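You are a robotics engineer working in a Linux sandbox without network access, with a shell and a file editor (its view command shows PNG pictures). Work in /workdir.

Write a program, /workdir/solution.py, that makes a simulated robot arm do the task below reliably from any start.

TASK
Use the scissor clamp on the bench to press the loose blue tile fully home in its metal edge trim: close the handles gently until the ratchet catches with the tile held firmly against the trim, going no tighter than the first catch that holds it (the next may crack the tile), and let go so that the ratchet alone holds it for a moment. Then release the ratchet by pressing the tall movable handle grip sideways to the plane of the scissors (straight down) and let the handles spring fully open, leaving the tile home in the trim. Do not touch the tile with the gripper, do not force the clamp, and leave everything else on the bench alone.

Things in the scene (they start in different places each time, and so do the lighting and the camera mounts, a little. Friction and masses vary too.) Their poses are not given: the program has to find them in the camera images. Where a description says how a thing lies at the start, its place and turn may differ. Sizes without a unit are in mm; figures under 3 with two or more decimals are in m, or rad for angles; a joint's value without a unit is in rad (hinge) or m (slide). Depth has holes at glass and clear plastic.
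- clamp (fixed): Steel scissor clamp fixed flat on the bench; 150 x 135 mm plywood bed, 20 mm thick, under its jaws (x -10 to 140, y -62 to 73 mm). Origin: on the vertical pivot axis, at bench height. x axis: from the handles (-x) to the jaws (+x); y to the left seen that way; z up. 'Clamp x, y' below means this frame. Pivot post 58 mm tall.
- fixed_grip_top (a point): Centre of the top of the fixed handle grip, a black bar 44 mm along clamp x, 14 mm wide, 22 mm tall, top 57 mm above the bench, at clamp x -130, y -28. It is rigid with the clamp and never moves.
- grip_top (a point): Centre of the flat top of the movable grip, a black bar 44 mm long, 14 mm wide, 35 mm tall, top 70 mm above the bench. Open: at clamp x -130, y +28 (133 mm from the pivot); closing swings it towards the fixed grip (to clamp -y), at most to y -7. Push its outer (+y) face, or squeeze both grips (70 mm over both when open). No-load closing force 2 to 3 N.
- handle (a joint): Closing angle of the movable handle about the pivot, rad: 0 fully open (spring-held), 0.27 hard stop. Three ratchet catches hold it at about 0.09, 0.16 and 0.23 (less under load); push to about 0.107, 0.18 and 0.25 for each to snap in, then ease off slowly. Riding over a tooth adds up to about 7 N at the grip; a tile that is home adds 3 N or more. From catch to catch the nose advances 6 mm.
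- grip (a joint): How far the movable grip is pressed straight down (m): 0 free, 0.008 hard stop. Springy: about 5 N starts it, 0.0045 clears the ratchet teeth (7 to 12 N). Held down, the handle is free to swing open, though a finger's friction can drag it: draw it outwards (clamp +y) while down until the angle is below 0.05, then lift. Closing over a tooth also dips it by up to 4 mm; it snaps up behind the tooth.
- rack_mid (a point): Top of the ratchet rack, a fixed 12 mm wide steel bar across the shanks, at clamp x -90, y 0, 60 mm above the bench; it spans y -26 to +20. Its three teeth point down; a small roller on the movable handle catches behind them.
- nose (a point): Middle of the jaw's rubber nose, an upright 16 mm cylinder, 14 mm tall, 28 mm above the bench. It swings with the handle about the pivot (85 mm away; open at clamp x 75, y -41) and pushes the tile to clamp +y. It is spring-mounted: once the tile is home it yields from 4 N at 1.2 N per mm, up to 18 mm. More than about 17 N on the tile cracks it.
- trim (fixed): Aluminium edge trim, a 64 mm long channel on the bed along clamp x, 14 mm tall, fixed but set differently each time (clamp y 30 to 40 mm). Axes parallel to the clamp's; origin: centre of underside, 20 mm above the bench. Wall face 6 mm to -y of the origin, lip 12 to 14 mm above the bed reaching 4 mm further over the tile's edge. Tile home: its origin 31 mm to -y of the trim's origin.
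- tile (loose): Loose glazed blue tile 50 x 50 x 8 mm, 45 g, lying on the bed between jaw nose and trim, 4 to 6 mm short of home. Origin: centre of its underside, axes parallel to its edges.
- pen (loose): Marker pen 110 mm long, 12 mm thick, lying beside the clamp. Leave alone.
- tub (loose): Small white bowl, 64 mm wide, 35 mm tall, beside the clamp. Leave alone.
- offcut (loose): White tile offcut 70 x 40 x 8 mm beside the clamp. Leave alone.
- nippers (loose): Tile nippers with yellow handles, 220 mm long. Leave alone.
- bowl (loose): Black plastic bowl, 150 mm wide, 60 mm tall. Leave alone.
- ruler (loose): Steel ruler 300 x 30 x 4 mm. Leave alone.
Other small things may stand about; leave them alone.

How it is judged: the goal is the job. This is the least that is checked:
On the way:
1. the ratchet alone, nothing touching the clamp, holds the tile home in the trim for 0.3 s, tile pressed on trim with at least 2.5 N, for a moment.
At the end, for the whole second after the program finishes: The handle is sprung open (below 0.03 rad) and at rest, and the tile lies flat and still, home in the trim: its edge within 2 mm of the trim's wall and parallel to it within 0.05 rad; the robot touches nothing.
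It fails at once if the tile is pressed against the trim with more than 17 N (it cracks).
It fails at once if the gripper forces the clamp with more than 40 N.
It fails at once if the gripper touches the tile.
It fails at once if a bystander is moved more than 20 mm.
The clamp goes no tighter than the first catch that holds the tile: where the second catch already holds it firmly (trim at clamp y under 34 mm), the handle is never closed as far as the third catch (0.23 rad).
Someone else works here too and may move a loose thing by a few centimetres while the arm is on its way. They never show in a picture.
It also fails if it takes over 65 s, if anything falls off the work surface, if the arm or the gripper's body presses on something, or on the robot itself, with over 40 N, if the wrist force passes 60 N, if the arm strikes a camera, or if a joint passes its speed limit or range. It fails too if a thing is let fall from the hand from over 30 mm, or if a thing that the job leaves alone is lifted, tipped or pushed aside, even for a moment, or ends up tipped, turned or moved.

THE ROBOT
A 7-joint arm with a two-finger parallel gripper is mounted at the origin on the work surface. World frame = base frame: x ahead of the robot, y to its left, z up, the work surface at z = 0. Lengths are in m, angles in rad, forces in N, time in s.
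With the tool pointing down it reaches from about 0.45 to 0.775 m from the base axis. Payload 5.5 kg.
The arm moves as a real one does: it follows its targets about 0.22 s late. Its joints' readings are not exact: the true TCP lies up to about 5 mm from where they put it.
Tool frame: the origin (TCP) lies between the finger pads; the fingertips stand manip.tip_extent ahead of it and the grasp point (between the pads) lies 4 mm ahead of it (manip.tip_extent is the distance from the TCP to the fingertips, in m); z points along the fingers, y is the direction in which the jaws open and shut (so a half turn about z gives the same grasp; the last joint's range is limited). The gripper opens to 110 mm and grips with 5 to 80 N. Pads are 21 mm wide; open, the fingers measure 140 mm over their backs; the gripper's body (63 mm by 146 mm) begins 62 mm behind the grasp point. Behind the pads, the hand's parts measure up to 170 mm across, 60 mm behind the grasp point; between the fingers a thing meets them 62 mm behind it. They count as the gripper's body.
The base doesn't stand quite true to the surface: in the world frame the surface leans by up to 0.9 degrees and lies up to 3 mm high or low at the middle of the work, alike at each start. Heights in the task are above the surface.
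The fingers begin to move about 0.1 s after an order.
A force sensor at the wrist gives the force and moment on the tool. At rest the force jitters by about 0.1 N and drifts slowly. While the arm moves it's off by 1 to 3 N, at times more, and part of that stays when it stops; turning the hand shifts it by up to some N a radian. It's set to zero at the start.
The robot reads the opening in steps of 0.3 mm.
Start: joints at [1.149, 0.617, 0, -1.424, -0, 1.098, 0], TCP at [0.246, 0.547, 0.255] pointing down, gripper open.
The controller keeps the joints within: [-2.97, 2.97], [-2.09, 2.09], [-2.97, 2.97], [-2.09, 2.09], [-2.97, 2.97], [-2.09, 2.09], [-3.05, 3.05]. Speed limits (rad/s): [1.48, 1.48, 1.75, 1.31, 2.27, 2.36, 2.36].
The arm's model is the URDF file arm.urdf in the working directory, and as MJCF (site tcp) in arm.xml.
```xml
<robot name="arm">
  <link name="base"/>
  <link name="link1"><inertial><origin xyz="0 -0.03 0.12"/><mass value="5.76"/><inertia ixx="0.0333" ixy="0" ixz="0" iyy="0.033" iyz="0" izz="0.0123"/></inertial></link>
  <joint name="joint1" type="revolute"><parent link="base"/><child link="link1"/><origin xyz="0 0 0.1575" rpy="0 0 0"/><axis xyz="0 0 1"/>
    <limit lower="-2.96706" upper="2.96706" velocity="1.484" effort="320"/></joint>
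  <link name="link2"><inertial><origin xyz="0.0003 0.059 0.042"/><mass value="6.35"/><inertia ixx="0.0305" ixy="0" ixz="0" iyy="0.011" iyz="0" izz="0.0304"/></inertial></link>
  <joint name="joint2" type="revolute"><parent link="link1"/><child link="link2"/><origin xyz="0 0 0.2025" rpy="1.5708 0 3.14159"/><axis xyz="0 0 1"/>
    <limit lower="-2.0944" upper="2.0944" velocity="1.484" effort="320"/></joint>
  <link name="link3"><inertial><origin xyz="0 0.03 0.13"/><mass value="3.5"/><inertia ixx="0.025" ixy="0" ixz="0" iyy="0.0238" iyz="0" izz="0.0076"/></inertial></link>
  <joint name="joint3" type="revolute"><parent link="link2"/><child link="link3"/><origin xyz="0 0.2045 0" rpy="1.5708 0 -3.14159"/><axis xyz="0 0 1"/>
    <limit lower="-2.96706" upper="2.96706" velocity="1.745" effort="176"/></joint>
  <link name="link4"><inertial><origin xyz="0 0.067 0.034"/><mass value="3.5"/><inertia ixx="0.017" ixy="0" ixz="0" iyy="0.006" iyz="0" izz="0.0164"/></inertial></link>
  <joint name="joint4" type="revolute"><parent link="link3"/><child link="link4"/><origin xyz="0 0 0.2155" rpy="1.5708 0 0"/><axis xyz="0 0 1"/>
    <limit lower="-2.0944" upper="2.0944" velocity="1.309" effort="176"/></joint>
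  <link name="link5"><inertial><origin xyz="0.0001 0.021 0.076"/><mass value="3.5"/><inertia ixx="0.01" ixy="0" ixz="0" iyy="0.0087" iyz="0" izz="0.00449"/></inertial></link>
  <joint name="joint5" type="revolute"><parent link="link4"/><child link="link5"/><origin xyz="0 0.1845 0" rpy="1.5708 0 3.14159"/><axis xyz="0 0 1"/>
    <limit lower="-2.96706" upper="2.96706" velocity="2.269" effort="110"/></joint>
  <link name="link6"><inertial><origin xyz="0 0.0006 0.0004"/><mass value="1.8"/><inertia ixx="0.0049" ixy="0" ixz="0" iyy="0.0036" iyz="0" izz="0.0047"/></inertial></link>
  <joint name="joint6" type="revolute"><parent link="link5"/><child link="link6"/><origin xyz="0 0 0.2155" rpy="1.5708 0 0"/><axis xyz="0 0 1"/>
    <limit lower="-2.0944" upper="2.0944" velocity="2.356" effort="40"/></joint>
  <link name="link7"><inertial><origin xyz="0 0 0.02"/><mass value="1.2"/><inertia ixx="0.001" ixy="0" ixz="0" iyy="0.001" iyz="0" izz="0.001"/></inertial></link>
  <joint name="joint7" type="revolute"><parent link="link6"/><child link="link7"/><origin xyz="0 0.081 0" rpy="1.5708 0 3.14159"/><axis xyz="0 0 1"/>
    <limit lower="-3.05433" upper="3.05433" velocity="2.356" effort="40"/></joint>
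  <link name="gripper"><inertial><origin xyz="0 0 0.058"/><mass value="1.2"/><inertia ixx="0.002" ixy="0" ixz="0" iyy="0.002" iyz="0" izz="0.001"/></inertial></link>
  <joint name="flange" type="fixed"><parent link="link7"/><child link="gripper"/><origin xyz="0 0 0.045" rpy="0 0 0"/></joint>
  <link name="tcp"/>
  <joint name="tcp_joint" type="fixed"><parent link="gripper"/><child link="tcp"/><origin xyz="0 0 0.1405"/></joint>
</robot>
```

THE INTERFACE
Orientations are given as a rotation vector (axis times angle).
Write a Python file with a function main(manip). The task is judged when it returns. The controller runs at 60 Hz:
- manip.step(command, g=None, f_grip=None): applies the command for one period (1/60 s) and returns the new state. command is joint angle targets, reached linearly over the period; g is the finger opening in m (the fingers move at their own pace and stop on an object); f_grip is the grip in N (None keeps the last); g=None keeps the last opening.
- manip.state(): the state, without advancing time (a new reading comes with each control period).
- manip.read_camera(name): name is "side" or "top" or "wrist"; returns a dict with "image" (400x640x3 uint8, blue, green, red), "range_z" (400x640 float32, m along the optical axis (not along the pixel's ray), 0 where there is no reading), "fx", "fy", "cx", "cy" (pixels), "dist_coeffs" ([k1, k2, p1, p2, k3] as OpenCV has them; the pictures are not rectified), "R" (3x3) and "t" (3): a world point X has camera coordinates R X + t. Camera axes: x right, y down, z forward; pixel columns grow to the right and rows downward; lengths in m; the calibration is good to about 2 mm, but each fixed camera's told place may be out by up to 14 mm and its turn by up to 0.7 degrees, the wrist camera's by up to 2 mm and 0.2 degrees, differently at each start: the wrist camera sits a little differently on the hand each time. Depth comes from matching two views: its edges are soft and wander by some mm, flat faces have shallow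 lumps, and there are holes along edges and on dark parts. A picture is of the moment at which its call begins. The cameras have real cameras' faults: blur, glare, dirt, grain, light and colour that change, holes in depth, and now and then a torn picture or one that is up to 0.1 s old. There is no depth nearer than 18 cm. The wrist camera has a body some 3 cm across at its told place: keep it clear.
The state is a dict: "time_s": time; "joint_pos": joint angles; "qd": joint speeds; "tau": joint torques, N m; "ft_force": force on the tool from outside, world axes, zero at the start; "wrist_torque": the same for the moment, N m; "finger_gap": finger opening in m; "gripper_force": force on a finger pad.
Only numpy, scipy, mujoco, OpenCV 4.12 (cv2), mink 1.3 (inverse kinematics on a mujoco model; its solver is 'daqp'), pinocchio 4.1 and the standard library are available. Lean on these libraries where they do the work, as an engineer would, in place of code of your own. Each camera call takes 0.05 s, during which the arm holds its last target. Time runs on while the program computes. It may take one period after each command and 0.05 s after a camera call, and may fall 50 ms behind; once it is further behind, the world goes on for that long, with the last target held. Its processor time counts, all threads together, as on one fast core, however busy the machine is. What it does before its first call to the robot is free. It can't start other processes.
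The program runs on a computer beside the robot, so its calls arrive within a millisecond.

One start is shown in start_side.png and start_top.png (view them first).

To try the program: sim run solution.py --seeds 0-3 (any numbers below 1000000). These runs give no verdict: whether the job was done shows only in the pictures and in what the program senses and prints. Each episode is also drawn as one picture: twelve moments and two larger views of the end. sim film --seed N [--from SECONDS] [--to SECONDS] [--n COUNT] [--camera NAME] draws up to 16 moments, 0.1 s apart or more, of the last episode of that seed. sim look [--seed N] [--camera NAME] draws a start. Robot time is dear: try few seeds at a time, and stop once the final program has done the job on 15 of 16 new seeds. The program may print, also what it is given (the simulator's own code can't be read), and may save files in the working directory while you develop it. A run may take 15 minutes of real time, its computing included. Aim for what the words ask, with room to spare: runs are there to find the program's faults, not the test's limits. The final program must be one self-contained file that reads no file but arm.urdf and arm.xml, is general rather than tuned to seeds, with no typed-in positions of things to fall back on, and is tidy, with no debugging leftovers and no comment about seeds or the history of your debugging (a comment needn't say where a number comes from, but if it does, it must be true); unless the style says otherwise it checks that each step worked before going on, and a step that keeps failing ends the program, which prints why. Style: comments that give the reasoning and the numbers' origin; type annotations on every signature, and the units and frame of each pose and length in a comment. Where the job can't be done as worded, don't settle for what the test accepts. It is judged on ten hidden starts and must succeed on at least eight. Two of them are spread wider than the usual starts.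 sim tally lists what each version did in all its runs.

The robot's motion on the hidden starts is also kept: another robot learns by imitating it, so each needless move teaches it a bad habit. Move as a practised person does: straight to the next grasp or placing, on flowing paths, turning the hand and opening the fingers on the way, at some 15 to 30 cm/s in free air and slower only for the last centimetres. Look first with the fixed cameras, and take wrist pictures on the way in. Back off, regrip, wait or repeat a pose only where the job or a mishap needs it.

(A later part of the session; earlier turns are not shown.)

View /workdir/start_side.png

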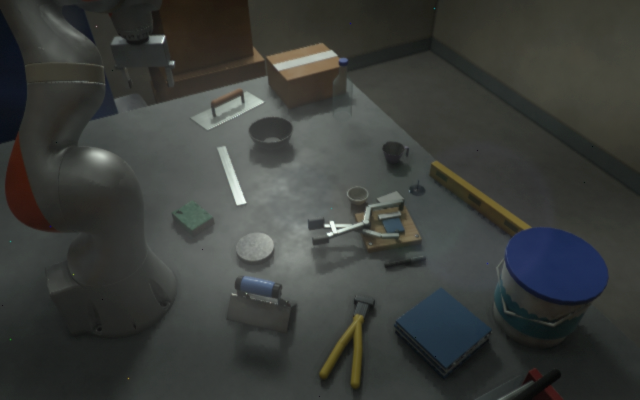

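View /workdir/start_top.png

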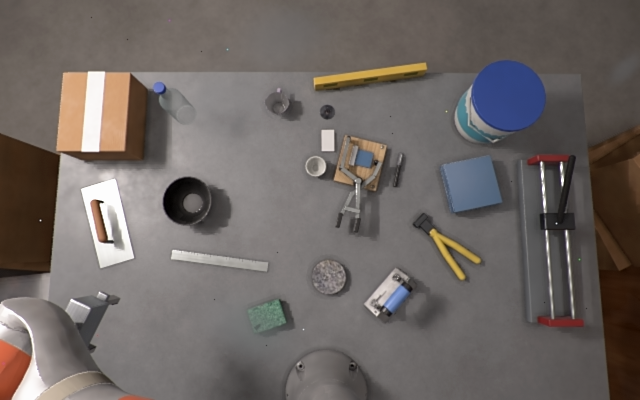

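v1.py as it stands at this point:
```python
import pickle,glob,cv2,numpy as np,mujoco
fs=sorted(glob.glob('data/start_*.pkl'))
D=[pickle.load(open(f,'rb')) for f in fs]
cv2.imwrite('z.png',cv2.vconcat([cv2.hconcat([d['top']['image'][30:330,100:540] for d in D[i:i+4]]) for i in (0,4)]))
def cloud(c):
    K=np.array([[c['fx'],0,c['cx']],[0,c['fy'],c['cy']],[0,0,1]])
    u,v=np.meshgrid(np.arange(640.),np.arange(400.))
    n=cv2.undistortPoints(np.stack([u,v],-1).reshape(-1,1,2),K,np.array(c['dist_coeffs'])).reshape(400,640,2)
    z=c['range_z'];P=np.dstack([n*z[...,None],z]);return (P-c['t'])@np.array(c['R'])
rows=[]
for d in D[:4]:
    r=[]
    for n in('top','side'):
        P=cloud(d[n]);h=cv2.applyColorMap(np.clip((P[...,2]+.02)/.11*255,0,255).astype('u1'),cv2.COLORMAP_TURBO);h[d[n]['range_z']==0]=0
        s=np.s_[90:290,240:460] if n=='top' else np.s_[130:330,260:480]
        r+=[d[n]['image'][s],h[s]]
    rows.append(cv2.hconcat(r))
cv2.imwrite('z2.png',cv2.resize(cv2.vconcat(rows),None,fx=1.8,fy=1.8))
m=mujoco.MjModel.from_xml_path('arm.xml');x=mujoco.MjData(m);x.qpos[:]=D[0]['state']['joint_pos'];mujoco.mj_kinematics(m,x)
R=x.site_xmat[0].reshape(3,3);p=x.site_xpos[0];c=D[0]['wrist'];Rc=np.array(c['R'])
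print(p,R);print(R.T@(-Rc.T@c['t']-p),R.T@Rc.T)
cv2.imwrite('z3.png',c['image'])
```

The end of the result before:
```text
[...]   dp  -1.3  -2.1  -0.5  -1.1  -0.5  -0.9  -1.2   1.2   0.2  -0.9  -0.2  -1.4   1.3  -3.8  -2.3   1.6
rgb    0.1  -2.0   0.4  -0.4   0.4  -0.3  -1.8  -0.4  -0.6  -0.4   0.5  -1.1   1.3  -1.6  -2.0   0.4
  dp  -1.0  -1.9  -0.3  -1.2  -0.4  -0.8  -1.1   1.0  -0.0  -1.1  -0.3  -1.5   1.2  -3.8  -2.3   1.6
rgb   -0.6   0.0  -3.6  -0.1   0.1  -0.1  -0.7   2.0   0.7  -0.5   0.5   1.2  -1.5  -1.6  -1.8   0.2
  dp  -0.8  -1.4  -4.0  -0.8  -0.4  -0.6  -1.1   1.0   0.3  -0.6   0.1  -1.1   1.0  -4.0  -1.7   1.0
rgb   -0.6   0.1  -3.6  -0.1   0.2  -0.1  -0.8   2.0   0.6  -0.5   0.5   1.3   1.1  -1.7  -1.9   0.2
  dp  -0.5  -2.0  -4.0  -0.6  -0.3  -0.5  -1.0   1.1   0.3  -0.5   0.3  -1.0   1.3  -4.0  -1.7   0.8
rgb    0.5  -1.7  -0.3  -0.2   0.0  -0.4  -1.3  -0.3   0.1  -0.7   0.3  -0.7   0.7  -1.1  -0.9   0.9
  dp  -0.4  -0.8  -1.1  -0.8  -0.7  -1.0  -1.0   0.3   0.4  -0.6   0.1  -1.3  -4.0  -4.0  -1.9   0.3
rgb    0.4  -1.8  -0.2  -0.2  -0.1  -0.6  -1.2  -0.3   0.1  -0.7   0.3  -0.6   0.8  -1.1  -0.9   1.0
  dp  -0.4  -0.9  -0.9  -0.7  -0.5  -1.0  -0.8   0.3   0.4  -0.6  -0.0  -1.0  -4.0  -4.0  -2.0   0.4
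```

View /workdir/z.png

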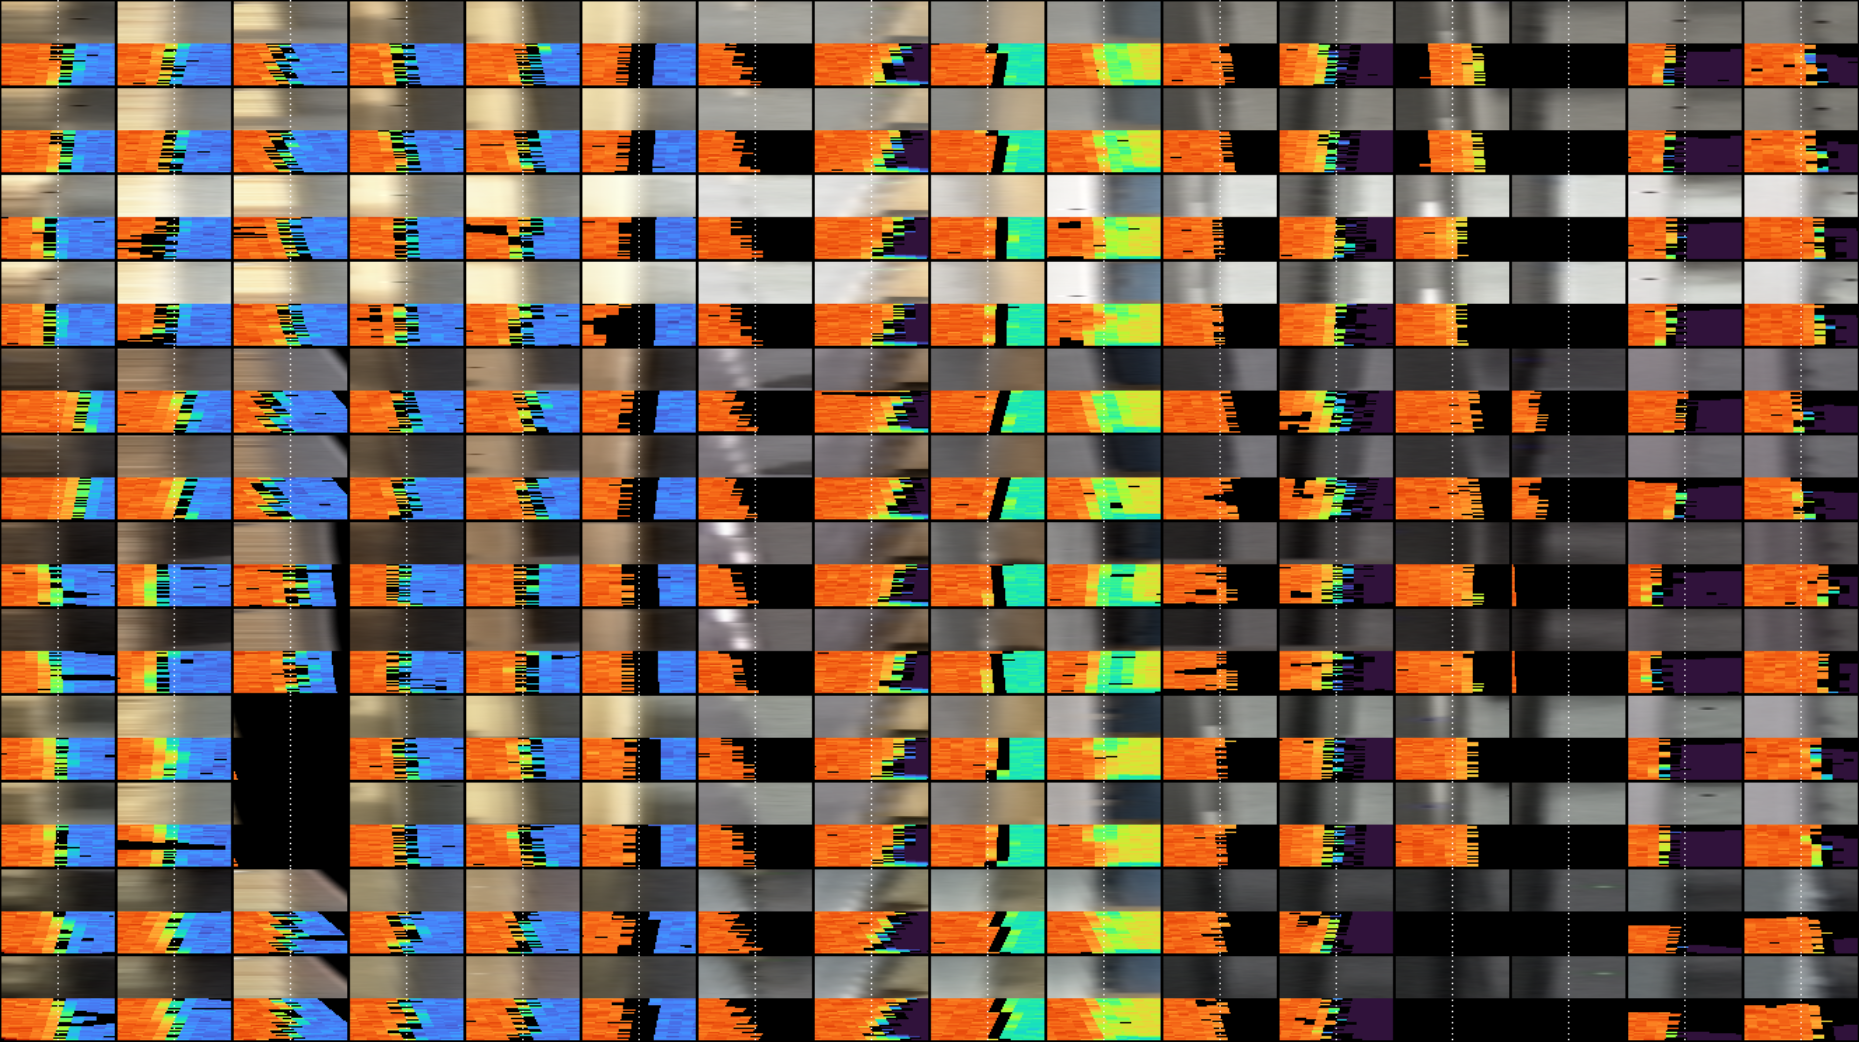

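```bash
cd /workdir; cat > solution.py <<'E'
"""Press a tile home with a ratchet scissor clamp, then release the clamp."""
from __future__ import annotations

from collections.abc import Callable
from dataclasses import dataclass
from typing import Any

import cv2
import mink
import mujoco
import numpy as np
from scipy.optimize import least_squares
from scipy.spatial.transform import Rotation

Array = np.ndarray
Picture = dict[str, Any]

DT = 1 / 60  # s, control period
LAG = 0.22  # s by which the arm follows its targets

# The clamp, in the clamp frame (m), from the task's description.
GRIP_X, GRIP_Y, GRIP_TOP = -0.130, 0.028, 0.070  # top centre of the open movable grip
GRIP_HALF_WIDTH = 0.007
TRIM_TOP, TILE_TOP = 0.034, 0.028


class Failure(Exception):
    """A step did not work and the job cannot safely go on."""


# ---------------------------------------------------------------- seeing

@dataclass
class Frame:
    """The clamp frame in the world: its axes as columns, and its origin in m."""
    axes: Array
    origin: Array

    @staticmethod
    def on_bench(x: float, y: float, yaw: float, bench: Array) -> Frame:
        """The frame at world x, y (m) and yaw (rad) on the plane z = bench . (x, y, 1)."""
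        up = np.array([-bench[0], -bench[1], 1.0])
        up /= np.linalg.norm(up)
        ahead = np.array([np.cos(yaw), np.sin(yaw), 0.0])
        ahead -= up * (ahead @ up)
        ahead /= np.linalg.norm(ahead)
        return Frame(np.column_stack([ahead, np.cross(up, ahead), up]), np.array([x, y, bench @ (x, y, 1.0)]))

    def shifted(self, x: float, y: float, yaw: float) -> Frame:
        """This frame moved by x, y (m) and turned by yaw (rad) in its own plane."""
        return Frame(self.axes @ Rotation.from_euler("z", yaw).as_matrix(), self.to_world(np.array([x, y, 0.0])))

    def to_world(self, points: Array) -> Array:
        """Points (m) from this frame to the world frame."""
        return points @ self.axes.T + self.origin

    def from_world(self, points: Array) -> Array:
        """Points (m) from the world frame to this frame."""
        return (points - self.origin) @ self.axes


def intrinsics(picture: Picture) -> tuple[Array, Array]:
    """The camera matrix (pixels) and distortion coefficients, as OpenCV takes them."""
    matrix = np.array([[picture["fx"], 0, picture["cx"]], [0, picture["fy"], picture["cy"]], [0, 0, 1.0]])
    return matrix, np.asarray(picture["dist_coeffs"], float)


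def point_cloud(picture: Picture, stride: int) -> Array:
    """World points (m) of every stride-th pixel that has a depth."""
    rows, cols = (stride * index for index in np.nonzero(picture["range_z"][::stride, ::stride] > 0))
    if len(rows) < 1000:
        raise Failure("a picture has almost no depth")
    rays = cv2.undistortPoints(np.column_stack([cols, rows]).astype(np.float32)[:, None], *intrinsics(picture))[:, 0]
    depth = picture["range_z"][rows, cols][:, None]
    return (np.hstack([rays * depth, depth]) - picture["t"]) @ np.asarray(picture["R"])


def fit_bench(points: Array) -> Array:
    """The bench plane (a, b, c), z = a x + b y + c in world m, with the things on it trimmed away."""
    points = points[np.abs(points[:, 2]) < 0.04][::5]
    if len(points) < 200:
        raise Failure("the bench is not in the picture")
    design = np.column_stack([points[:, :2], np.ones(len(points))])
    plane = np.array([0.0, 0.0, np.median(points[:, 2])])
    for tolerance in (0.010, 0.006, 0.004, 0.003):  # m
        flat = np.abs(design @ plane - points[:, 2]) < tolerance
        plane = np.linalg.lstsq(design[flat], points[flat, 2], rcond=None)[0]
    return plane


def height_map(points: Array, corner: Array, shape: tuple[int, int], cell: float) -> Array:
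    """Mean height (m) of points (x, y, height in m) on a grid of cell m from corner; rows run along x."""
    index = np.floor((points[:, :2] - corner) / cell).astype(int)
    inside = np.all((index >= 0) & (index < shape), axis=1)
    flat = np.ravel_multi_index(index[inside].T, shape)
    heights = np.clip(points[inside, 2], 0.0, 0.08)
    total, count = (cv2.GaussianBlur(np.bincount(flat, weights, np.prod(shape)).reshape(shape).astype(np.float32),
                                     (0, 0), 0.7) for weights in (heights, None))
    return total / np.maximum(count, 1e-3)


def draw_clamp() -> tuple[Array, Array]:
    """Heights (m) of the open clamp, and the area that counts in a match; 1 mm cells, pivot at (200, 200).

    The bed, grips and rack are as described; the 12 mm wide steel bars were measured in wrist depth pictures.
    """
    heights, area = np.zeros((2, 401, 401), np.float32)
    # Clamp frame, mm: x0, y0, x1, y1, height.
    blocks = [(-10, -62, 140, 73, 20), (54, -25, 104, 25, 28), (48, 25, 112, 41, 34)]
    bars = [(75, -52, 30, -44, 43), (30, -44, -35, 8, 43), (-35, 8, -110, 25, 43),
            (125, 60, 26, 60, 54), (26, 60, 0, 0, 54), (0, 0, -110, -24, 56)]
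    tops = [(-152, -35, -108, -21, 57), (-96, -26, -84, 20, 60), (-152, 21, -108, 35, 70)]
    for parts, draw, thickness in ((blocks, cv2.rectangle, -1), (bars, cv2.line, 11), (tops, cv2.rectangle, -1)):
        for x0, y0, x1, y1, height in parts:
            draw(heights, (200 + y0, 200 + x0), (200 + y1, 200 + x1), height / 1000, thickness)
    area[200 - 24:200 + 154, 200 - 76:200 + 87] = 1  # the bed with a rim of bare bench
    area[200 - 166:200, 200 - 52:200 + 52] = 1  # the handles likewise
    return cv2.GaussianBlur(heights, (0, 0), 3.0), area


class Matcher:
    """Finds the clamp in a height map by trying its template at a set of turns."""

    def __init__(self, cell: float, turns: Array) -> None:
        """cell is the grid size in m, turns the yaws to try in rad."""
        self.cell, self.turns, self.half = cell, turns, int(0.176 / cell)
        i, j = np.mgrid[-self.half:self.half + 1, -self.half:self.half + 1] * cell * 1000
        drawings = draw_clamp()
        self.templates = []
        for turn in turns:
            x, y = i * np.cos(turn) + j * np.sin(turn), j * np.cos(turn) - i * np.sin(turn)
            where = np.dstack([y + 200, x + 200]).astype(np.float32)
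            heights, area = (cv2.remap(drawing, where, None, cv2.INTER_LINEAR) for drawing in drawings)
            self.templates.append((heights * area, area, float(np.sum(heights ** 2 * area))))

    def find(self, points: Array, centre: Array, reach: Array) -> tuple[float, float, float, float]:
        """The best x, y (m) within reach of centre and yaw (rad), in the points' frame, and its misfit.

        The misfit is the squared height error as a share of what bare bench would give.
        """
        cells = np.ceil(reach / self.cell).astype(int)
        corner = centre - (cells + self.half + 0.5) * self.cell
        seen = height_map(points, corner, tuple(2 * (cells + self.half) + 1), self.cell)
        matches = []
        for turn, (heights, area, energy) in zip(self.turns, self.templates):
            error = (cv2.matchTemplate(seen * seen, area, cv2.TM_CCORR)
                     - 2 * cv2.matchTemplate(seen, heights, cv2.TM_CCORR)) / energy + 1
            misfit, _, (col, row), _ = cv2.minMaxLoc(error)
            matches.append((*(centre + (np.array([row, col]) - cells) * self.cell), turn, misfit))
        return min(matches, key=lambda match: match[3])


def edge_offsets(picture: Picture, frame: Frame, points: Array, outward: Array, span: float) -> Array:
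    """How far (m) outward of each point (clamp frame, m) the flat top it lies on ends; nan where unseen.

    Depth is used since in colour the side faces, wood grain and shadows all make false edges.
    """
    steps = np.linspace(-span, span, 41)
    samples = frame.to_world(points[:, None] + steps[:, None] * outward[:, None])
    in_camera = samples @ np.asarray(picture["R"]).T + picture["t"]
    # Projecting only the ends of each short scan line is exact enough and much quicker.
    ends = cv2.projectPoints(in_camera[:, [0, -1]].reshape(-1, 3), np.zeros(3), np.zeros(3),
                             *intrinsics(picture))[0].reshape(-1, 2, 2)
    pixels = np.linspace(ends[:, 0], ends[:, 1], len(steps), axis=1).astype(np.float32)
    depth = cv2.remap(picture["range_z"], pixels, None, cv2.INTER_NEAREST)
    on_top = np.abs(depth - in_camera[..., 2]) < 0.003  # m, half the smallest step (trim to tile)
    last = len(steps) - 1 - np.argmax(on_top[:, ::-1], axis=1)
    seen = (on_top.sum(axis=1) > 0.7 * last) & (last > 3) & (last < len(steps) - 1)
    return np.where(seen, steps[last] + span / 40, np.nan)


def edge_points(edges: list[tuple[float, ...]]) -> tuple[Array, Array]:
    """Points (m) 2 mm apart, and outward normals, on edges (x0, y0, x1, y1, z in mm; outside on the left)."""
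    points, normals = [], []
    for x0, y0, x1, y1, z in edges:
        length = np.hypot(x1 - x0, y1 - y0)
        points.append(np.linspace((x0, y0, z), (x1, y1, z), int(length / 2) + 1) / 1000)
        normals.append(np.tile(np.array([y0 - y1, x1 - x0, 0]) / length, (len(points[-1]), 1)))
    return np.vstack(points), np.vstack(normals)


# Stretches of the fixed outline that nothing hides from above: bed, fixed jaw, rack.
OUTLINE = edge_points([(-10, -58, -10, -28, 20), (-10, 22, -10, 68, 20), (140, 45, 140, -56, 20),
                       (35, -62, -6, -62, 20), (136, -62, 95, -62, 20), (-6, 73, 16, 73, 20),
                       (40, 66, 115, 66, 54), (-96, -8, -96, 10, 60), (-84, 8, -84, -8, 60)])


def refine_frame(picture: Picture, frame: Frame) -> Frame:
    """The clamp frame fitted to the fixed outline in a wrist picture, from a guess within 5 mm."""
    points, outward = OUTLINE
    # An edge's offset is linear in the x, y and yaw error and in a shrinkage common to all depth edges.
    design = np.column_stack([outward[:, :2], np.cross(points, outward)[:, 2], np.ones(len(points))])
    for span in (0.008, 0.004):  # m
        offsets = edge_offsets(picture, frame, points, outward, span)
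        seen = np.isfinite(offsets)
        rows, values = design[seen], 1000 * offsets[seen]
        if seen.mean() < 0.4:
            raise Failure("too little of the clamp's outline is seen")
        fit = least_squares(lambda p: rows @ p - values, np.zeros(4), lambda p: rows.copy(),
                            loss="soft_l1", f_scale=0.4, x_scale="jac", ftol=1e-4)
        frame = frame.shifted(*fit.x[:3] / 1000)
    if np.median(np.abs(fit.fun)) > 0.7:  # mm
        raise Failure("the clamp's outline does not fit the picture")
    return frame


def level_centre(points: Array, height: float) -> Array:
    """Median x, y (m) of the points (clamp frame, m) that lie at this height between the jaws."""
    x, y, z = points.T
    level = (np.abs(z - height) < 0.0015) & (x > 0.035) & (x < 0.130) & (y > -0.033) & (y < 0.049)
    if level.sum() < 40:
        raise Failure("the tile or the trim is not seen")
    return np.median(points[level, :2], axis=0)


def edge_line(picture: Picture, frame: Frame, edge: tuple[float, ...]) -> float:
    """The measured clamp y (m) of an edge that runs along clamp x, given roughly as for edge_points."""
    points, outward = edge_points([edge])
    found = points[:, 1] + outward[:, 1] * edge_offsets(picture, frame, points, outward, 0.005)
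    found = found[np.isfinite(found)]
    if len(found) < 6:
        raise Failure("an edge of the tile, trim or grip is not seen")
    return float(np.mean(np.clip(found, *np.percentile(found, [20, 80]))))


@dataclass
class View:
    """What a wrist picture shows; lengths in m in the clamp frame."""
    frame: Frame
    trim_y: float  # origin of the trim
    tile_gap: float  # how far the tile is short of home
    handle: float  # closing angle, rad


def read_view(picture: Picture, guess: Frame, matcher: Matcher) -> View:
    """Measure the clamp, trim, tile and handle in a wrist picture, given the clamp frame to within 40 mm."""
    cloud = point_cloud(picture, 3)
    frame = Frame.on_bench(*guess.origin[:2], np.arctan2(guess.axes[1, 0], guess.axes[0, 0]), fit_bench(cloud))
    frame = frame.shifted(*matcher.find(frame.from_world(cloud), np.zeros(2), np.array([0.04, 0.04]))[:3])
    frame = refine_frame(picture, frame)
    points = frame.from_world(cloud)

    # The trim's top was measured 16 mm wide; its lip edge lies 10 mm to -y of its origin.
    x, y = 1000 * level_centre(points, TRIM_TOP)
    back = edge_line(picture, frame, (x - 26, y + 8, x + 26, y + 8, 1000 * TRIM_TOP))
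    lip = edge_line(picture, frame, (x + 26, y - 8, x - 26, y - 8, 1000 * TRIM_TOP))
    trim_y = (back + lip) / 2 + 0.002

    # At home the 50 mm tile's free edge lies 31 + 25 mm to -y of the trim's origin.
    x, y = 1000 * level_centre(points, TILE_TOP)
    free_edge = edge_line(picture, frame, (x + 20, y - 24, x - 20, y - 24, 1000 * TILE_TOP))

    # The movable grip's top is the only thing this high among the handles.
    x, y, z = points.T
    grip = (np.abs(z - GRIP_TOP) < 0.003) & (np.abs(x - GRIP_X) < 0.03) & (np.abs(y) < 0.05)
    if grip.sum() < 10:
        raise Failure("the movable grip is not seen")
    handle = np.median(np.arcsin(GRIP_Y / np.hypot(x, y)[grip]) - np.arctan2(y, -x)[grip])
    return View(frame, trim_y, trim_y - 0.056 - free_edge, float(handle))


def find_clamp(manip: Any, coarse: Matcher, fine: Matcher) -> Frame:
    """The clamp frame, to about 25 mm, from a fixed camera."""
    for name in ("top", "side", "top", "side"):
        cloud = point_cloud(manip.read_camera(name), 2 if name == "side" else 1)
        centre, reach = np.array([0.6, 0.0]), np.array([0.25, 0.45])  # world m: all that the arm can work on
        cloud = cloud[np.all(np.abs(cloud[:, :2] - centre) < reach + 0.1, axis=1)]
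        bench = fit_bench(cloud)
        heights = np.column_stack([cloud[:, :2], cloud[:, 2] - cloud[:, :2] @ bench[:2] - bench[2]])
        frame = Frame.on_bench(*coarse.find(heights, centre, reach)[:3], bench)
        *shift, misfit = fine.find(frame.from_world(cloud), np.zeros(2), np.array([0.016, 0.016]))
        if misfit < 0.25:  # the clamp gives about 0.1 or less, other things over 0.4
            return frame.shifted(*shift)
    raise Failure("the clamp is not found by the fixed cameras")


# ---------------------------------------------------------------- moving

# A hand pose is six numbers. X, Y, Z (m) place the middle of the fingertips and YAW, PITCH (rad) turn the
# hand, all in the clamp frame; SWING (rad) then turns the whole about the pivot, as the handle turns.
# At zero yaw and pitch the fingers point down, the jaws open along clamp y and the camera is on the pivot's side.
X, Y, Z, YAW, PITCH, SWING = range(6)
HAND_DOWN = Rotation.from_euler("y", np.pi)


class Arm:
    """Moves the hand by adding up smooth strokes, which may overlap so that the path flows."""

    def __init__(self) -> None:
        self.model = mujoco.MjModel.from_xml_path("arm.xml")
        self.target, self.actual = mink.Configuration(self.model), mink.Configuration(self.model)
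        # Place outweighs turn, so at the inner edge of its reach the hand leans and still gets there.
        self.task = mink.FrameTask("tcp", "site", position_cost=1.0, orientation_cost=0.05)
        self.elbow_up = mink.PostureTask(self.model, cost=[0, 0, 0.02, 0, 0, 0, 0])
        self.elbow_up.set_target(np.zeros(7))
        # The arm's speed limits (rad/s), used to three quarters.
        speeds = (1.48, 1.48, 1.75, 1.31, 2.27, 2.36, 2.36)
        self.limits = [mink.ConfigurationLimit(self.model, min_distance_from_limits=0.03),
                       mink.VelocityLimit(self.model, {f"joint{i + 1}": 0.75 * v for i, v in enumerate(speeds)})]
        self.strokes: list[tuple[float, float, Array]] = []  # start (s), duration (s), change of pose
        self.clock = 0.0  # s of commanded motion
        self.opening: float | None = None  # m
        self.forces: list[Array] = []  # wrist force readings, N, world axes
        self.tare = np.zeros(3)  # N, world axes

    def attach(self, manip: Any, frame: Frame) -> None:
        """Start from where the robot stands, with poses given in this clamp frame."""
        self.manip, self.frame, self.state = manip, frame, manip.state()
        self.target.update(self.state["joint_pos"])
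        self.goal = self.pose_of(self.target)  # the pose at which all strokes end

    def pose_of(self, joints: mink.Configuration) -> Array:
        """The hand pose of a joint configuration, written with no swing."""
        tcp = joints.get_transform_frame_to_world("tcp", "site")
        axes = tcp.rotation().as_matrix()
        tip = self.frame.from_world(tcp.translation() + self.manip.tip_extent * axes[:, 2])
        yaw, pitch, _ = (Rotation.from_matrix(self.frame.axes.T @ axes) * HAND_DOWN.inv()).as_euler("ZYX")
        return np.array([*tip, yaw, -pitch, 0.0])

    def change_frame(self, frame: Frame) -> None:
        """Take up a better estimate of the clamp frame without moving the hand."""
        before = self.pose_of(self.target)
        self.frame = frame
        self.goal += self.pose_of(self.target) - before

    def tip(self) -> Array:
        """Where the fingertips are now by the joint readings (clamp frame, m)."""
        self.actual.update(self.state["joint_pos"])
        return self.pose_of(self.actual)[:3]

    def swing(self) -> float:
        """The swing (rad) that the lagging arm has really reached."""
        x, y, _ = self.tip()
        return float(np.arctan2(self.goal[Y], -self.goal[X]) - np.arctan2(y, -x))

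    def force(self, readings: int = 3) -> Array:
        """The tared force on the hand (N, clamp axes), averaged over the last readings."""
        return (np.mean(self.forces[-readings:], axis=0) - self.tare) @ self.frame.axes

    def zero_force(self) -> None:
        """Tare the sensor, whose offset changes with every long move; the hand must touch nothing."""
        self.tare = np.mean(self.forces[-5:], axis=0)

    def stroke(self, goal: dict[int, float], duration: float, delay: float = 0.0) -> None:
        """Plan a minimum-jerk change of some pose entries, taking duration s and starting after delay s."""
        change = np.zeros(6)
        for entry, value in goal.items():
            change[entry] = value - self.goal[entry]
        self.goal += change
        self.strokes.append((self.clock + delay, duration, change))

    def step(self) -> None:
        """Command one control period of the planned motion."""
        self.clock += DT
        self.strokes = [s for s in self.strokes if s[0] + s[1] > self.clock]
        pose = self.goal.copy()
        for start, duration, change in self.strokes:
            s = max(0.0, (self.clock - start) / duration)
            pose -= change * (1 - s ** 3 * (10 - 15 * s + 6 * s * s))
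        swung = self.frame.shifted(0.0, 0.0, pose[SWING])
        axes = swung.axes @ (Rotation.from_euler("ZY", [pose[YAW], -pose[PITCH]]) * HAND_DOWN).as_matrix()
        tcp = swung.to_world(pose[:3]) - self.manip.tip_extent * axes[:, 2]
        self.task.set_target(mink.SE3.from_rotation_and_translation(mink.SO3.from_matrix(axes), tcp))
        velocity = mink.solve_ik(self.target, [self.task, self.elbow_up], DT, "daqp", 1e-6, limits=self.limits)
        self.target.integrate_inplace(velocity, DT)
        self.state = self.manip.step(self.target.q, self.opening, 20.0)
        self.forces.append(np.array(self.state["ft_force"]))

    def run(self, duration: float) -> None:
        """Follow the plan for duration s."""
        for _ in range(round(duration / DT)):
            self.step()

    def jog(self, entry: int, goal: float, speed: float, until: Callable[[], bool] = lambda: False) -> bool:
        """Move one pose entry towards goal at a steady speed (m or rad, per s); True if until ended it."""
        while abs(goal - self.goal[entry]) > 1e-9:
            self.goal[entry] += np.clip(goal - self.goal[entry], -speed * DT, speed * DT)
            self.step()
            if until():
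                return True
        return False


# ---------------------------------------------------------------- the job

FINGER = 0.0095
LOOK = {X: -0.055, Y: 0.010, Z: 0.215, YAW: 0.0, PITCH: 0.28}


def main(manip: Any) -> None:
    cv2.setNumThreads(1)
    coarse = Matcher(0.008, np.radians(np.arange(-180, 180, 10)))
    fine = Matcher(0.004, np.radians(np.arange(-6, 7, 2)))
    near = Matcher(0.004, np.radians([-2, 0, 2]))
    arm = Arm()
    arm.attach(manip, find_clamp(manip, coarse, fine))
    print('found', manip.state()['time_s'])
    distance = np.linalg.norm(arm.goal[:3] - [LOOK[X], LOOK[Y], LOOK[Z]])
    duration = 0.6 + distance / 0.3
    arm.stroke(LOOK, duration)
    arm.run(duration + 0.1)
    views = []
    for _ in range(2):
        views.append(read_view(manip.read_camera("wrist"), arm.frame, near))
        print(views[-1].frame.origin, views[-1].trim_y, views[-1].tile_gap, views[-1].handle, manip.state()['time_s'])
        arm.run(0.05)
    view = views[-1]
    arm.change_frame(view.frame)
    arm.opening = 0.0
    arm.stroke({X: GRIP_X, Y: GRIP_Y + GRIP_HALF_WIDTH + FINGER, SWING: -0.08, YAW: 0, PITCH: 0}, 1.0)
    arm.stroke({Z: 0.055}, 1.3)
    arm.run(1.8)
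    arm.zero_force()
    arm.jog(SWING, 0.06, 0.08, lambda: arm.force()[1] > 1.3)
    zero = arm.swing()
    print('zero', zero)
    arm.jog(SWING, zero + (0.183 if view.trim_y < 0.0348 else 0.253), 0.08, lambda: arm.force()[1] > 25)
    arm.run(0.6)
    arm.jog(SWING, arm.goal[SWING] - 0.06, 0.04)
    arm.run(0.4)
    catch = zero + (0.158 if view.trim_y < 0.0348 else 0.228)
    arm.stroke({Z: 0.078}, 0.5)
    arm.stroke({Y: GRIP_Y, SWING: catch}, 0.5, 0.4)
    arm.run(1.4)
    arm.zero_force()
    arm.jog(Z, 0.058, 0.008, lambda: arm.force()[2] > 3)
    top = arm.tip()[2]
    print('top', top)
    arm.jog(Z, top - 0.0062, 0.008, lambda: arm.force()[2] > 20)
    arm.run(0.4)
    arm.stroke({SWING: zero + 0.01}, 1.2)
    arm.run(1.5)
    arm.stroke({Z: 0.215}, 1.3)
    arm.stroke({X: LOOK[X], Y: LOOK[Y], PITCH: LOOK[PITCH], SWING: 0}, 0.9, 0.4)
    arm.run(0.4)
    arm.opening = 0.11
    arm.run(1.3)
    view = read_view(manip.read_camera("wrist"), arm.frame, near)
    print(view.frame.origin, view.trim_y, view.tile_gap, view.handle)
E
cat > v5.py <<'E'
import pickle,glob,time,numpy as np,cv2,solution as S
cv2.setNumThreads(1)
coarse = S.Matcher(0.008, np.radians(np.arange(-180, 180, 10)));fine = S.Matcher(0.004, np.radians(np.arange(-6, 7, 2)));near = S.Matcher(0.004, np.radians([-2, 0, 2]))
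class M:
    def __init__(s,d,f=None): s.d=d;s.f=f
    def read_camera(s,n): return s.d[s.f or n]
yaw=lambda f:np.degrees(np.arctan2(f.axes[1,0],f.axes[0,0])).round(2)
import os
for f in sorted(glob.glob('data/start_*')):
    d=pickle.load(open(f,'rb'));t=time.process_time();F=S.find_clamp(M(d),coarse,fine);print(F.origin.round(4),yaw(F),round(time.process_time()-t,3))
    try: G=S.find_clamp(M(d,'side'),coarse,fine);print('  side',G.origin.round(4),yaw(G))
    except Exception as e: print(e)
    w=f.replace('start','wrist')
    if os.path.exists(w):
        for c,_ in pickle.load(open(w,'rb'))[1][:2]:
            t=time.process_time();v=S.read_view(c,F,near);print('    ',v.frame.origin.round(4),yaw(v.frame),round(v.trim_y*1e3,2),round(v.tile_gap*1e3,2),round(v.handle,4),round(time.process_time()-t,3))
E
OMP_NUM_THREADS=1 OPENBLAS_NUM_THREADS=1 python v5.py
```

```text
[ 0.5687 -0.1001  0.0066] -6.0 0.5
  side [ 0.5813 -0.0888  0.0104] -5.99
[0.5746 0.0282 0.0155] -24.0 0.237
  side [0.5813 0.0325 0.0082] -22.0
     [0.5675 0.023  0.002 ] -23.55 37.6 5.49 -0.0073 0.096
     [0.5675 0.0231 0.002 ] -23.56 37.53 5.52 -0.0065 0.089
[ 0.5694  0.0518 -0.0007] -13.99 0.244
  side [0.5593 0.0601 0.0018] -14.0
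[ 0.586  -0.0605  0.0081] -28.0 0.202
the clamp is not found by the fixed cameras
     [ 0.5783 -0.0636  0.0035] -27.76 39.05 4.67 -0.0011 0.08
     [ 0.5781 -0.0637  0.0035] -27.67 39.06 4.52 -0.0046 0.079
[ 0.612  -0.024   0.0103] 4.0 0.259
  side [ 0.6175 -0.0173 -0.0049] 6.0
     [ 0.6135 -0.017   0.0039] 4.71 34.74 4.68 -0.0018 0.094
     [ 0.6135 -0.0168  0.0039] 4.61 34.73 4.55 0.0007 0.088
[ 0.5593  0.0601 -0.0061] -14.0 0.289
  side [0.5566 0.0672 0.0085] -10.0
     [0.5655 0.058  0.0021] -12.48 34.01 5.52 0.0012 0.09
     [0.5654 0.0582 0.0021] -12.55 33.84 5.52 0.0058 0.091
[ 0.56    0.056  -0.0131] -26.0 0.285
the clamp is not found by the fixed cameras
Traceback (most recent call last):
  File "/workdir/v5.py", line 16, in <module>
    t=time.process_time();v=S.read_view(c,F,near);print('    ',v.frame.origin.round(4),yaw(v.frame),round(v.trim_y*1e3,2),round(v.tile_gap*1e3,2),round(v.handle,4),round(time.process_time()-t,3))
                            ~~~~~~~~~~~^^^^^^^^^^
  File "/workdir/solution.py", line 240, in read_view
    frame = refine_frame(picture, frame)
  File "/workdir/solution.py", line 203, in refine_frame
    raise Failure("the clamp's outline does not fit the picture")
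solution.Failure: the clamp's outline does not fit the picture
```

```bash
cd /workdir; python - <<'E'
s=open('solution.py').read()
s=s.replace("""    seen = (on_top.sum(axis=1) > 0.7 * last) & (last > 3) & (last < len(steps) - 1)
""","""    in_picture = np.all((ends > 0) & (ends < picture["range_z"].shape[::-1]), axis=(1, 2))
    seen = in_picture & (on_top.sum(axis=1) > 0.7 * last) & (last > 3) & (last < len(steps) - 1)
""")
open('solution.py','w').write(s)
E
cat > v6.py <<'E'
exec(open('v5.py').read().split('import os')[0])
import os,cProfile
np.set_printoptions(linewidth=200,precision=2,suppress=True)
o=S.Matcher.find
def fd(s,*a):
    r=o(s,*a);print('   match',np.round(np.array(r)*[1e3,1e3,57.3,1],2));return r
S.Matcher.find=fd
ls=S.least_squares
def l2(*a,**k):
    r=ls(*a,**k);print('   fit',r.x,np.median(abs(r.fun)).round(2),len(r.fun),r.nfev);return r
S.least_squares=l2
for f in sorted(glob.glob('data/start_*')):
    d=pickle.load(open(f,'rb'));print(f);F=S.find_clamp(M(d),coarse,fine)
    w=f.replace('start','wrist')
    if os.path.exists(w):
        c=pickle.load(open(w,'rb'))[1][0][0]
        try: v=S.read_view(c,F,near);print(v.trim_y,v.handle)
        except Exception as e: print(e)
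S.Matcher.find=o;S.least_squares=ls
cProfile.run('for i in range(10): S.read_view(c,F,near)',sort='cumtime')
E
OMP_NUM_THREADS=1 OPENBLAS_NUM_THREADS=1 python v6.py | head -90
```

```text
data/start_-0.00037.pkl
   match [ 568.   -104.    -10.      0.14]
   match [0.   4.   4.   0.06]
data/start_00.00468.pkl
   match [576.    32.   -20.     0.16]
   match [ 0.   -4.   -4.    0.04]
   match [-4.   -4.    0.    0.14]
   fit [-0.47 -3.51  5.76 -0.94] 0.31 197 7
   fit [ 0.07 -0.19  1.94 -0.96] 0.31 202 6
0.03760095458037434 -0.007320939997219361
data/start_00.01700.pkl
   match [568.   48.  -20.    0.2]
   match [0.   4.   6.   0.05]
data/start_00.01773.pkl
   match [584.  -64.  -30.    0.1]
   match [0.   4.   2.   0.03]
   match [-4.   -4.    0.    0.17]
   fit [-1.29 -2.51  6.14 -0.97] 0.37 185 8
   fit [-0.03  0.18 -1.99 -0.95] 0.44 189 6
0.03905481207131614 -0.0011244307670698617
data/start_00.01835.pkl
   match [616.   -24.     0.     0.23]
   match [-4.    0.    4.    0.04]
   match [4.   8.   0.   0.22]
   fit [-1.74 -1.27 15.28 -0.69] 0.43 150 7
   fit [-0.24  0.17 -2.5  -0.79] 0.41 188 6
0.034729250239065756 -0.0023791178050197592
data/start_00.02405.pkl
   match [560.    64.   -10.     0.13]
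   match [ 0.   -4.   -4.    0.05]
   match [8.  0.  2.  0.2]
   fit [-1.07 -0.53 -7.23 -0.75] 0.51 148 7
   fit [-0.05 -0.08  0.86 -0.85] 0.46 151 7
0.03391717973281884 -0.0018434520261643161
data/start_00.03209.pkl
   match [560.    56.   -30.     0.22]
   match [0.   0.   4.   0.04]
   match [12.    0.    2.    0.16]
   fit [ 1.65 -2.72  2.41 -0.63] 0.39 148 8
   fit [-0.02  0.09 -1.44 -0.65] 0.47 150 6
0.0339758606234025 -0.009859824521328178
data/start_00.04394.pkl
   match [616.   120.    30.     0.21]
   match [-4.   -4.   -4.    0.05]
   match [  0.   -24.     0.     0.22]
   fit [ 0.72 -0.51 -6.44 -0.75] 0.4 146 6
   fit [-0.3  -0.09  0.7  -0.84] 0.38 159 6
0.034264824407216364 -0.005766738744184888
         45693 function calls in 0.928 seconds

   Ordered by: cumulative time

   ncalls  tottime  percall  cumtime  percall filename:lineno(function)
        1    0.000    0.000    0.931    0.931 {built-in method builtins.exec}
        1    0.000    0.000    0.931    0.931 <string>:1(<module>)
       10    0.015    0.002    0.930    0.093 solution.py:236(read_view)
       10    0.009    0.001    0.490    0.049 solution.py:136(find)
       60    0.439    0.007    0.439    0.007 {matchTemplate}
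       10    0.003    0.000    0.216    0.022 solution.py:189(refine_frame)
       20    0.001    0.000    0.139    0.007 _util.py:684(inner)
       20    0.003    0.000    0.138    0.007 least_squares.py:266(least_squares)
       20    0.001    0.000    0.118    0.006 trf.py:113(trf)
       20    0.009    0.000    0.116    0.006 trf.py:415(trf_no_bounds)
       50    0.035    0.001    0.099    0.002 solution.py:153(edge_offsets)
       10    0.018    0.002    0.063    0.006 solution.py:68(point_cloud)
       30    0.002    0.000    0.059    0.002 solution.py:217(edge_line)
       10    0.024    0.002    0.047    0.005 solution.py:78(fit_bench)
       10    0.025    0.002    0.040    0.004 solution.py:91(height_map)
       10    0.032    0.003    0.032    0.003 {undistortPoints}
      100    0.003    0.000    0.025    0.000 _util.py:1203(wrapper)
       80    0.001    0.000    0.024    0.000 _function_base_impl.py:3857(_ureduce)
      100    0.011    0.000    0.022    0.000 _decomp_svd.py:16(svd)
      130    0.013    0.000    0.022    0.000 function_base.py:26(linspace)
     1650    0.022    0.000    0.022    0.000 {method 'reduce' of 'numpy.ufunc' objects}
       50    0.021    0.000    0.021    0.000 {projectPoints}
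      100    0.005    0.000    0.019    0.000 common.py:57(solve_lsq_trust_region)
       20    0.012    0.001    0.018    0.001 solution.py:208(level_centre)
       40    0.012    0.000    0.015    0.000 _linalg.py:2442(lstsq)
      120    0.001    0.000    0.015    0.000 _differentiable_functions.py:732(fun)
       50    0.000    0.000    0.015    0.000 _function_base_impl.py:3936(median)
      900    0.008    0.000    0.014    0.000 _linalg.py:2623(norm)
      240    0.005    0.000    0.013    0.000 least_squares.py:234(loss_function)
       50    0.003    0.000    0.012    0.000 _function_base_impl.py:4025(_median)
       20    0.012    0.001    0.012    0.001 solution.py:57(from_world)
      290    0.002    0.000    0.011    0.000 fromnumeric.py:89(_wrapreduction_any_all)
      240    0.001    0.000    0.011    0.000 fromnumeric.py:2589(all)
       30    0.001    0.000    0.011    0.000 _function_base_impl.py:4087(percentile)
      240    0.002    0.000    0.011    0.000 _differentiable_functions.py:677(_update_x)
      220    0.004    0.000    0.010    0.000 common.py:106(phi_and_derivative)
       80    0.010    0.000    0.010    0.000 solution.py:53(to_world)
Traceback (most recent call last):
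  File "/workdir/v6.py", line 20, in <module>
    cProfile.run('for i in range(10): S.read_view(c,F,near)',sort='cumtime')
    ~~~~~~~~~~~~^^^^^^^^^^^^^^^^^^^^^^^^^^^^^^^^^^^^^^^^^^^^^^^^^^^^^^^^^^^^
BrokenPipeError: [Errno 32] Broken pipe
```

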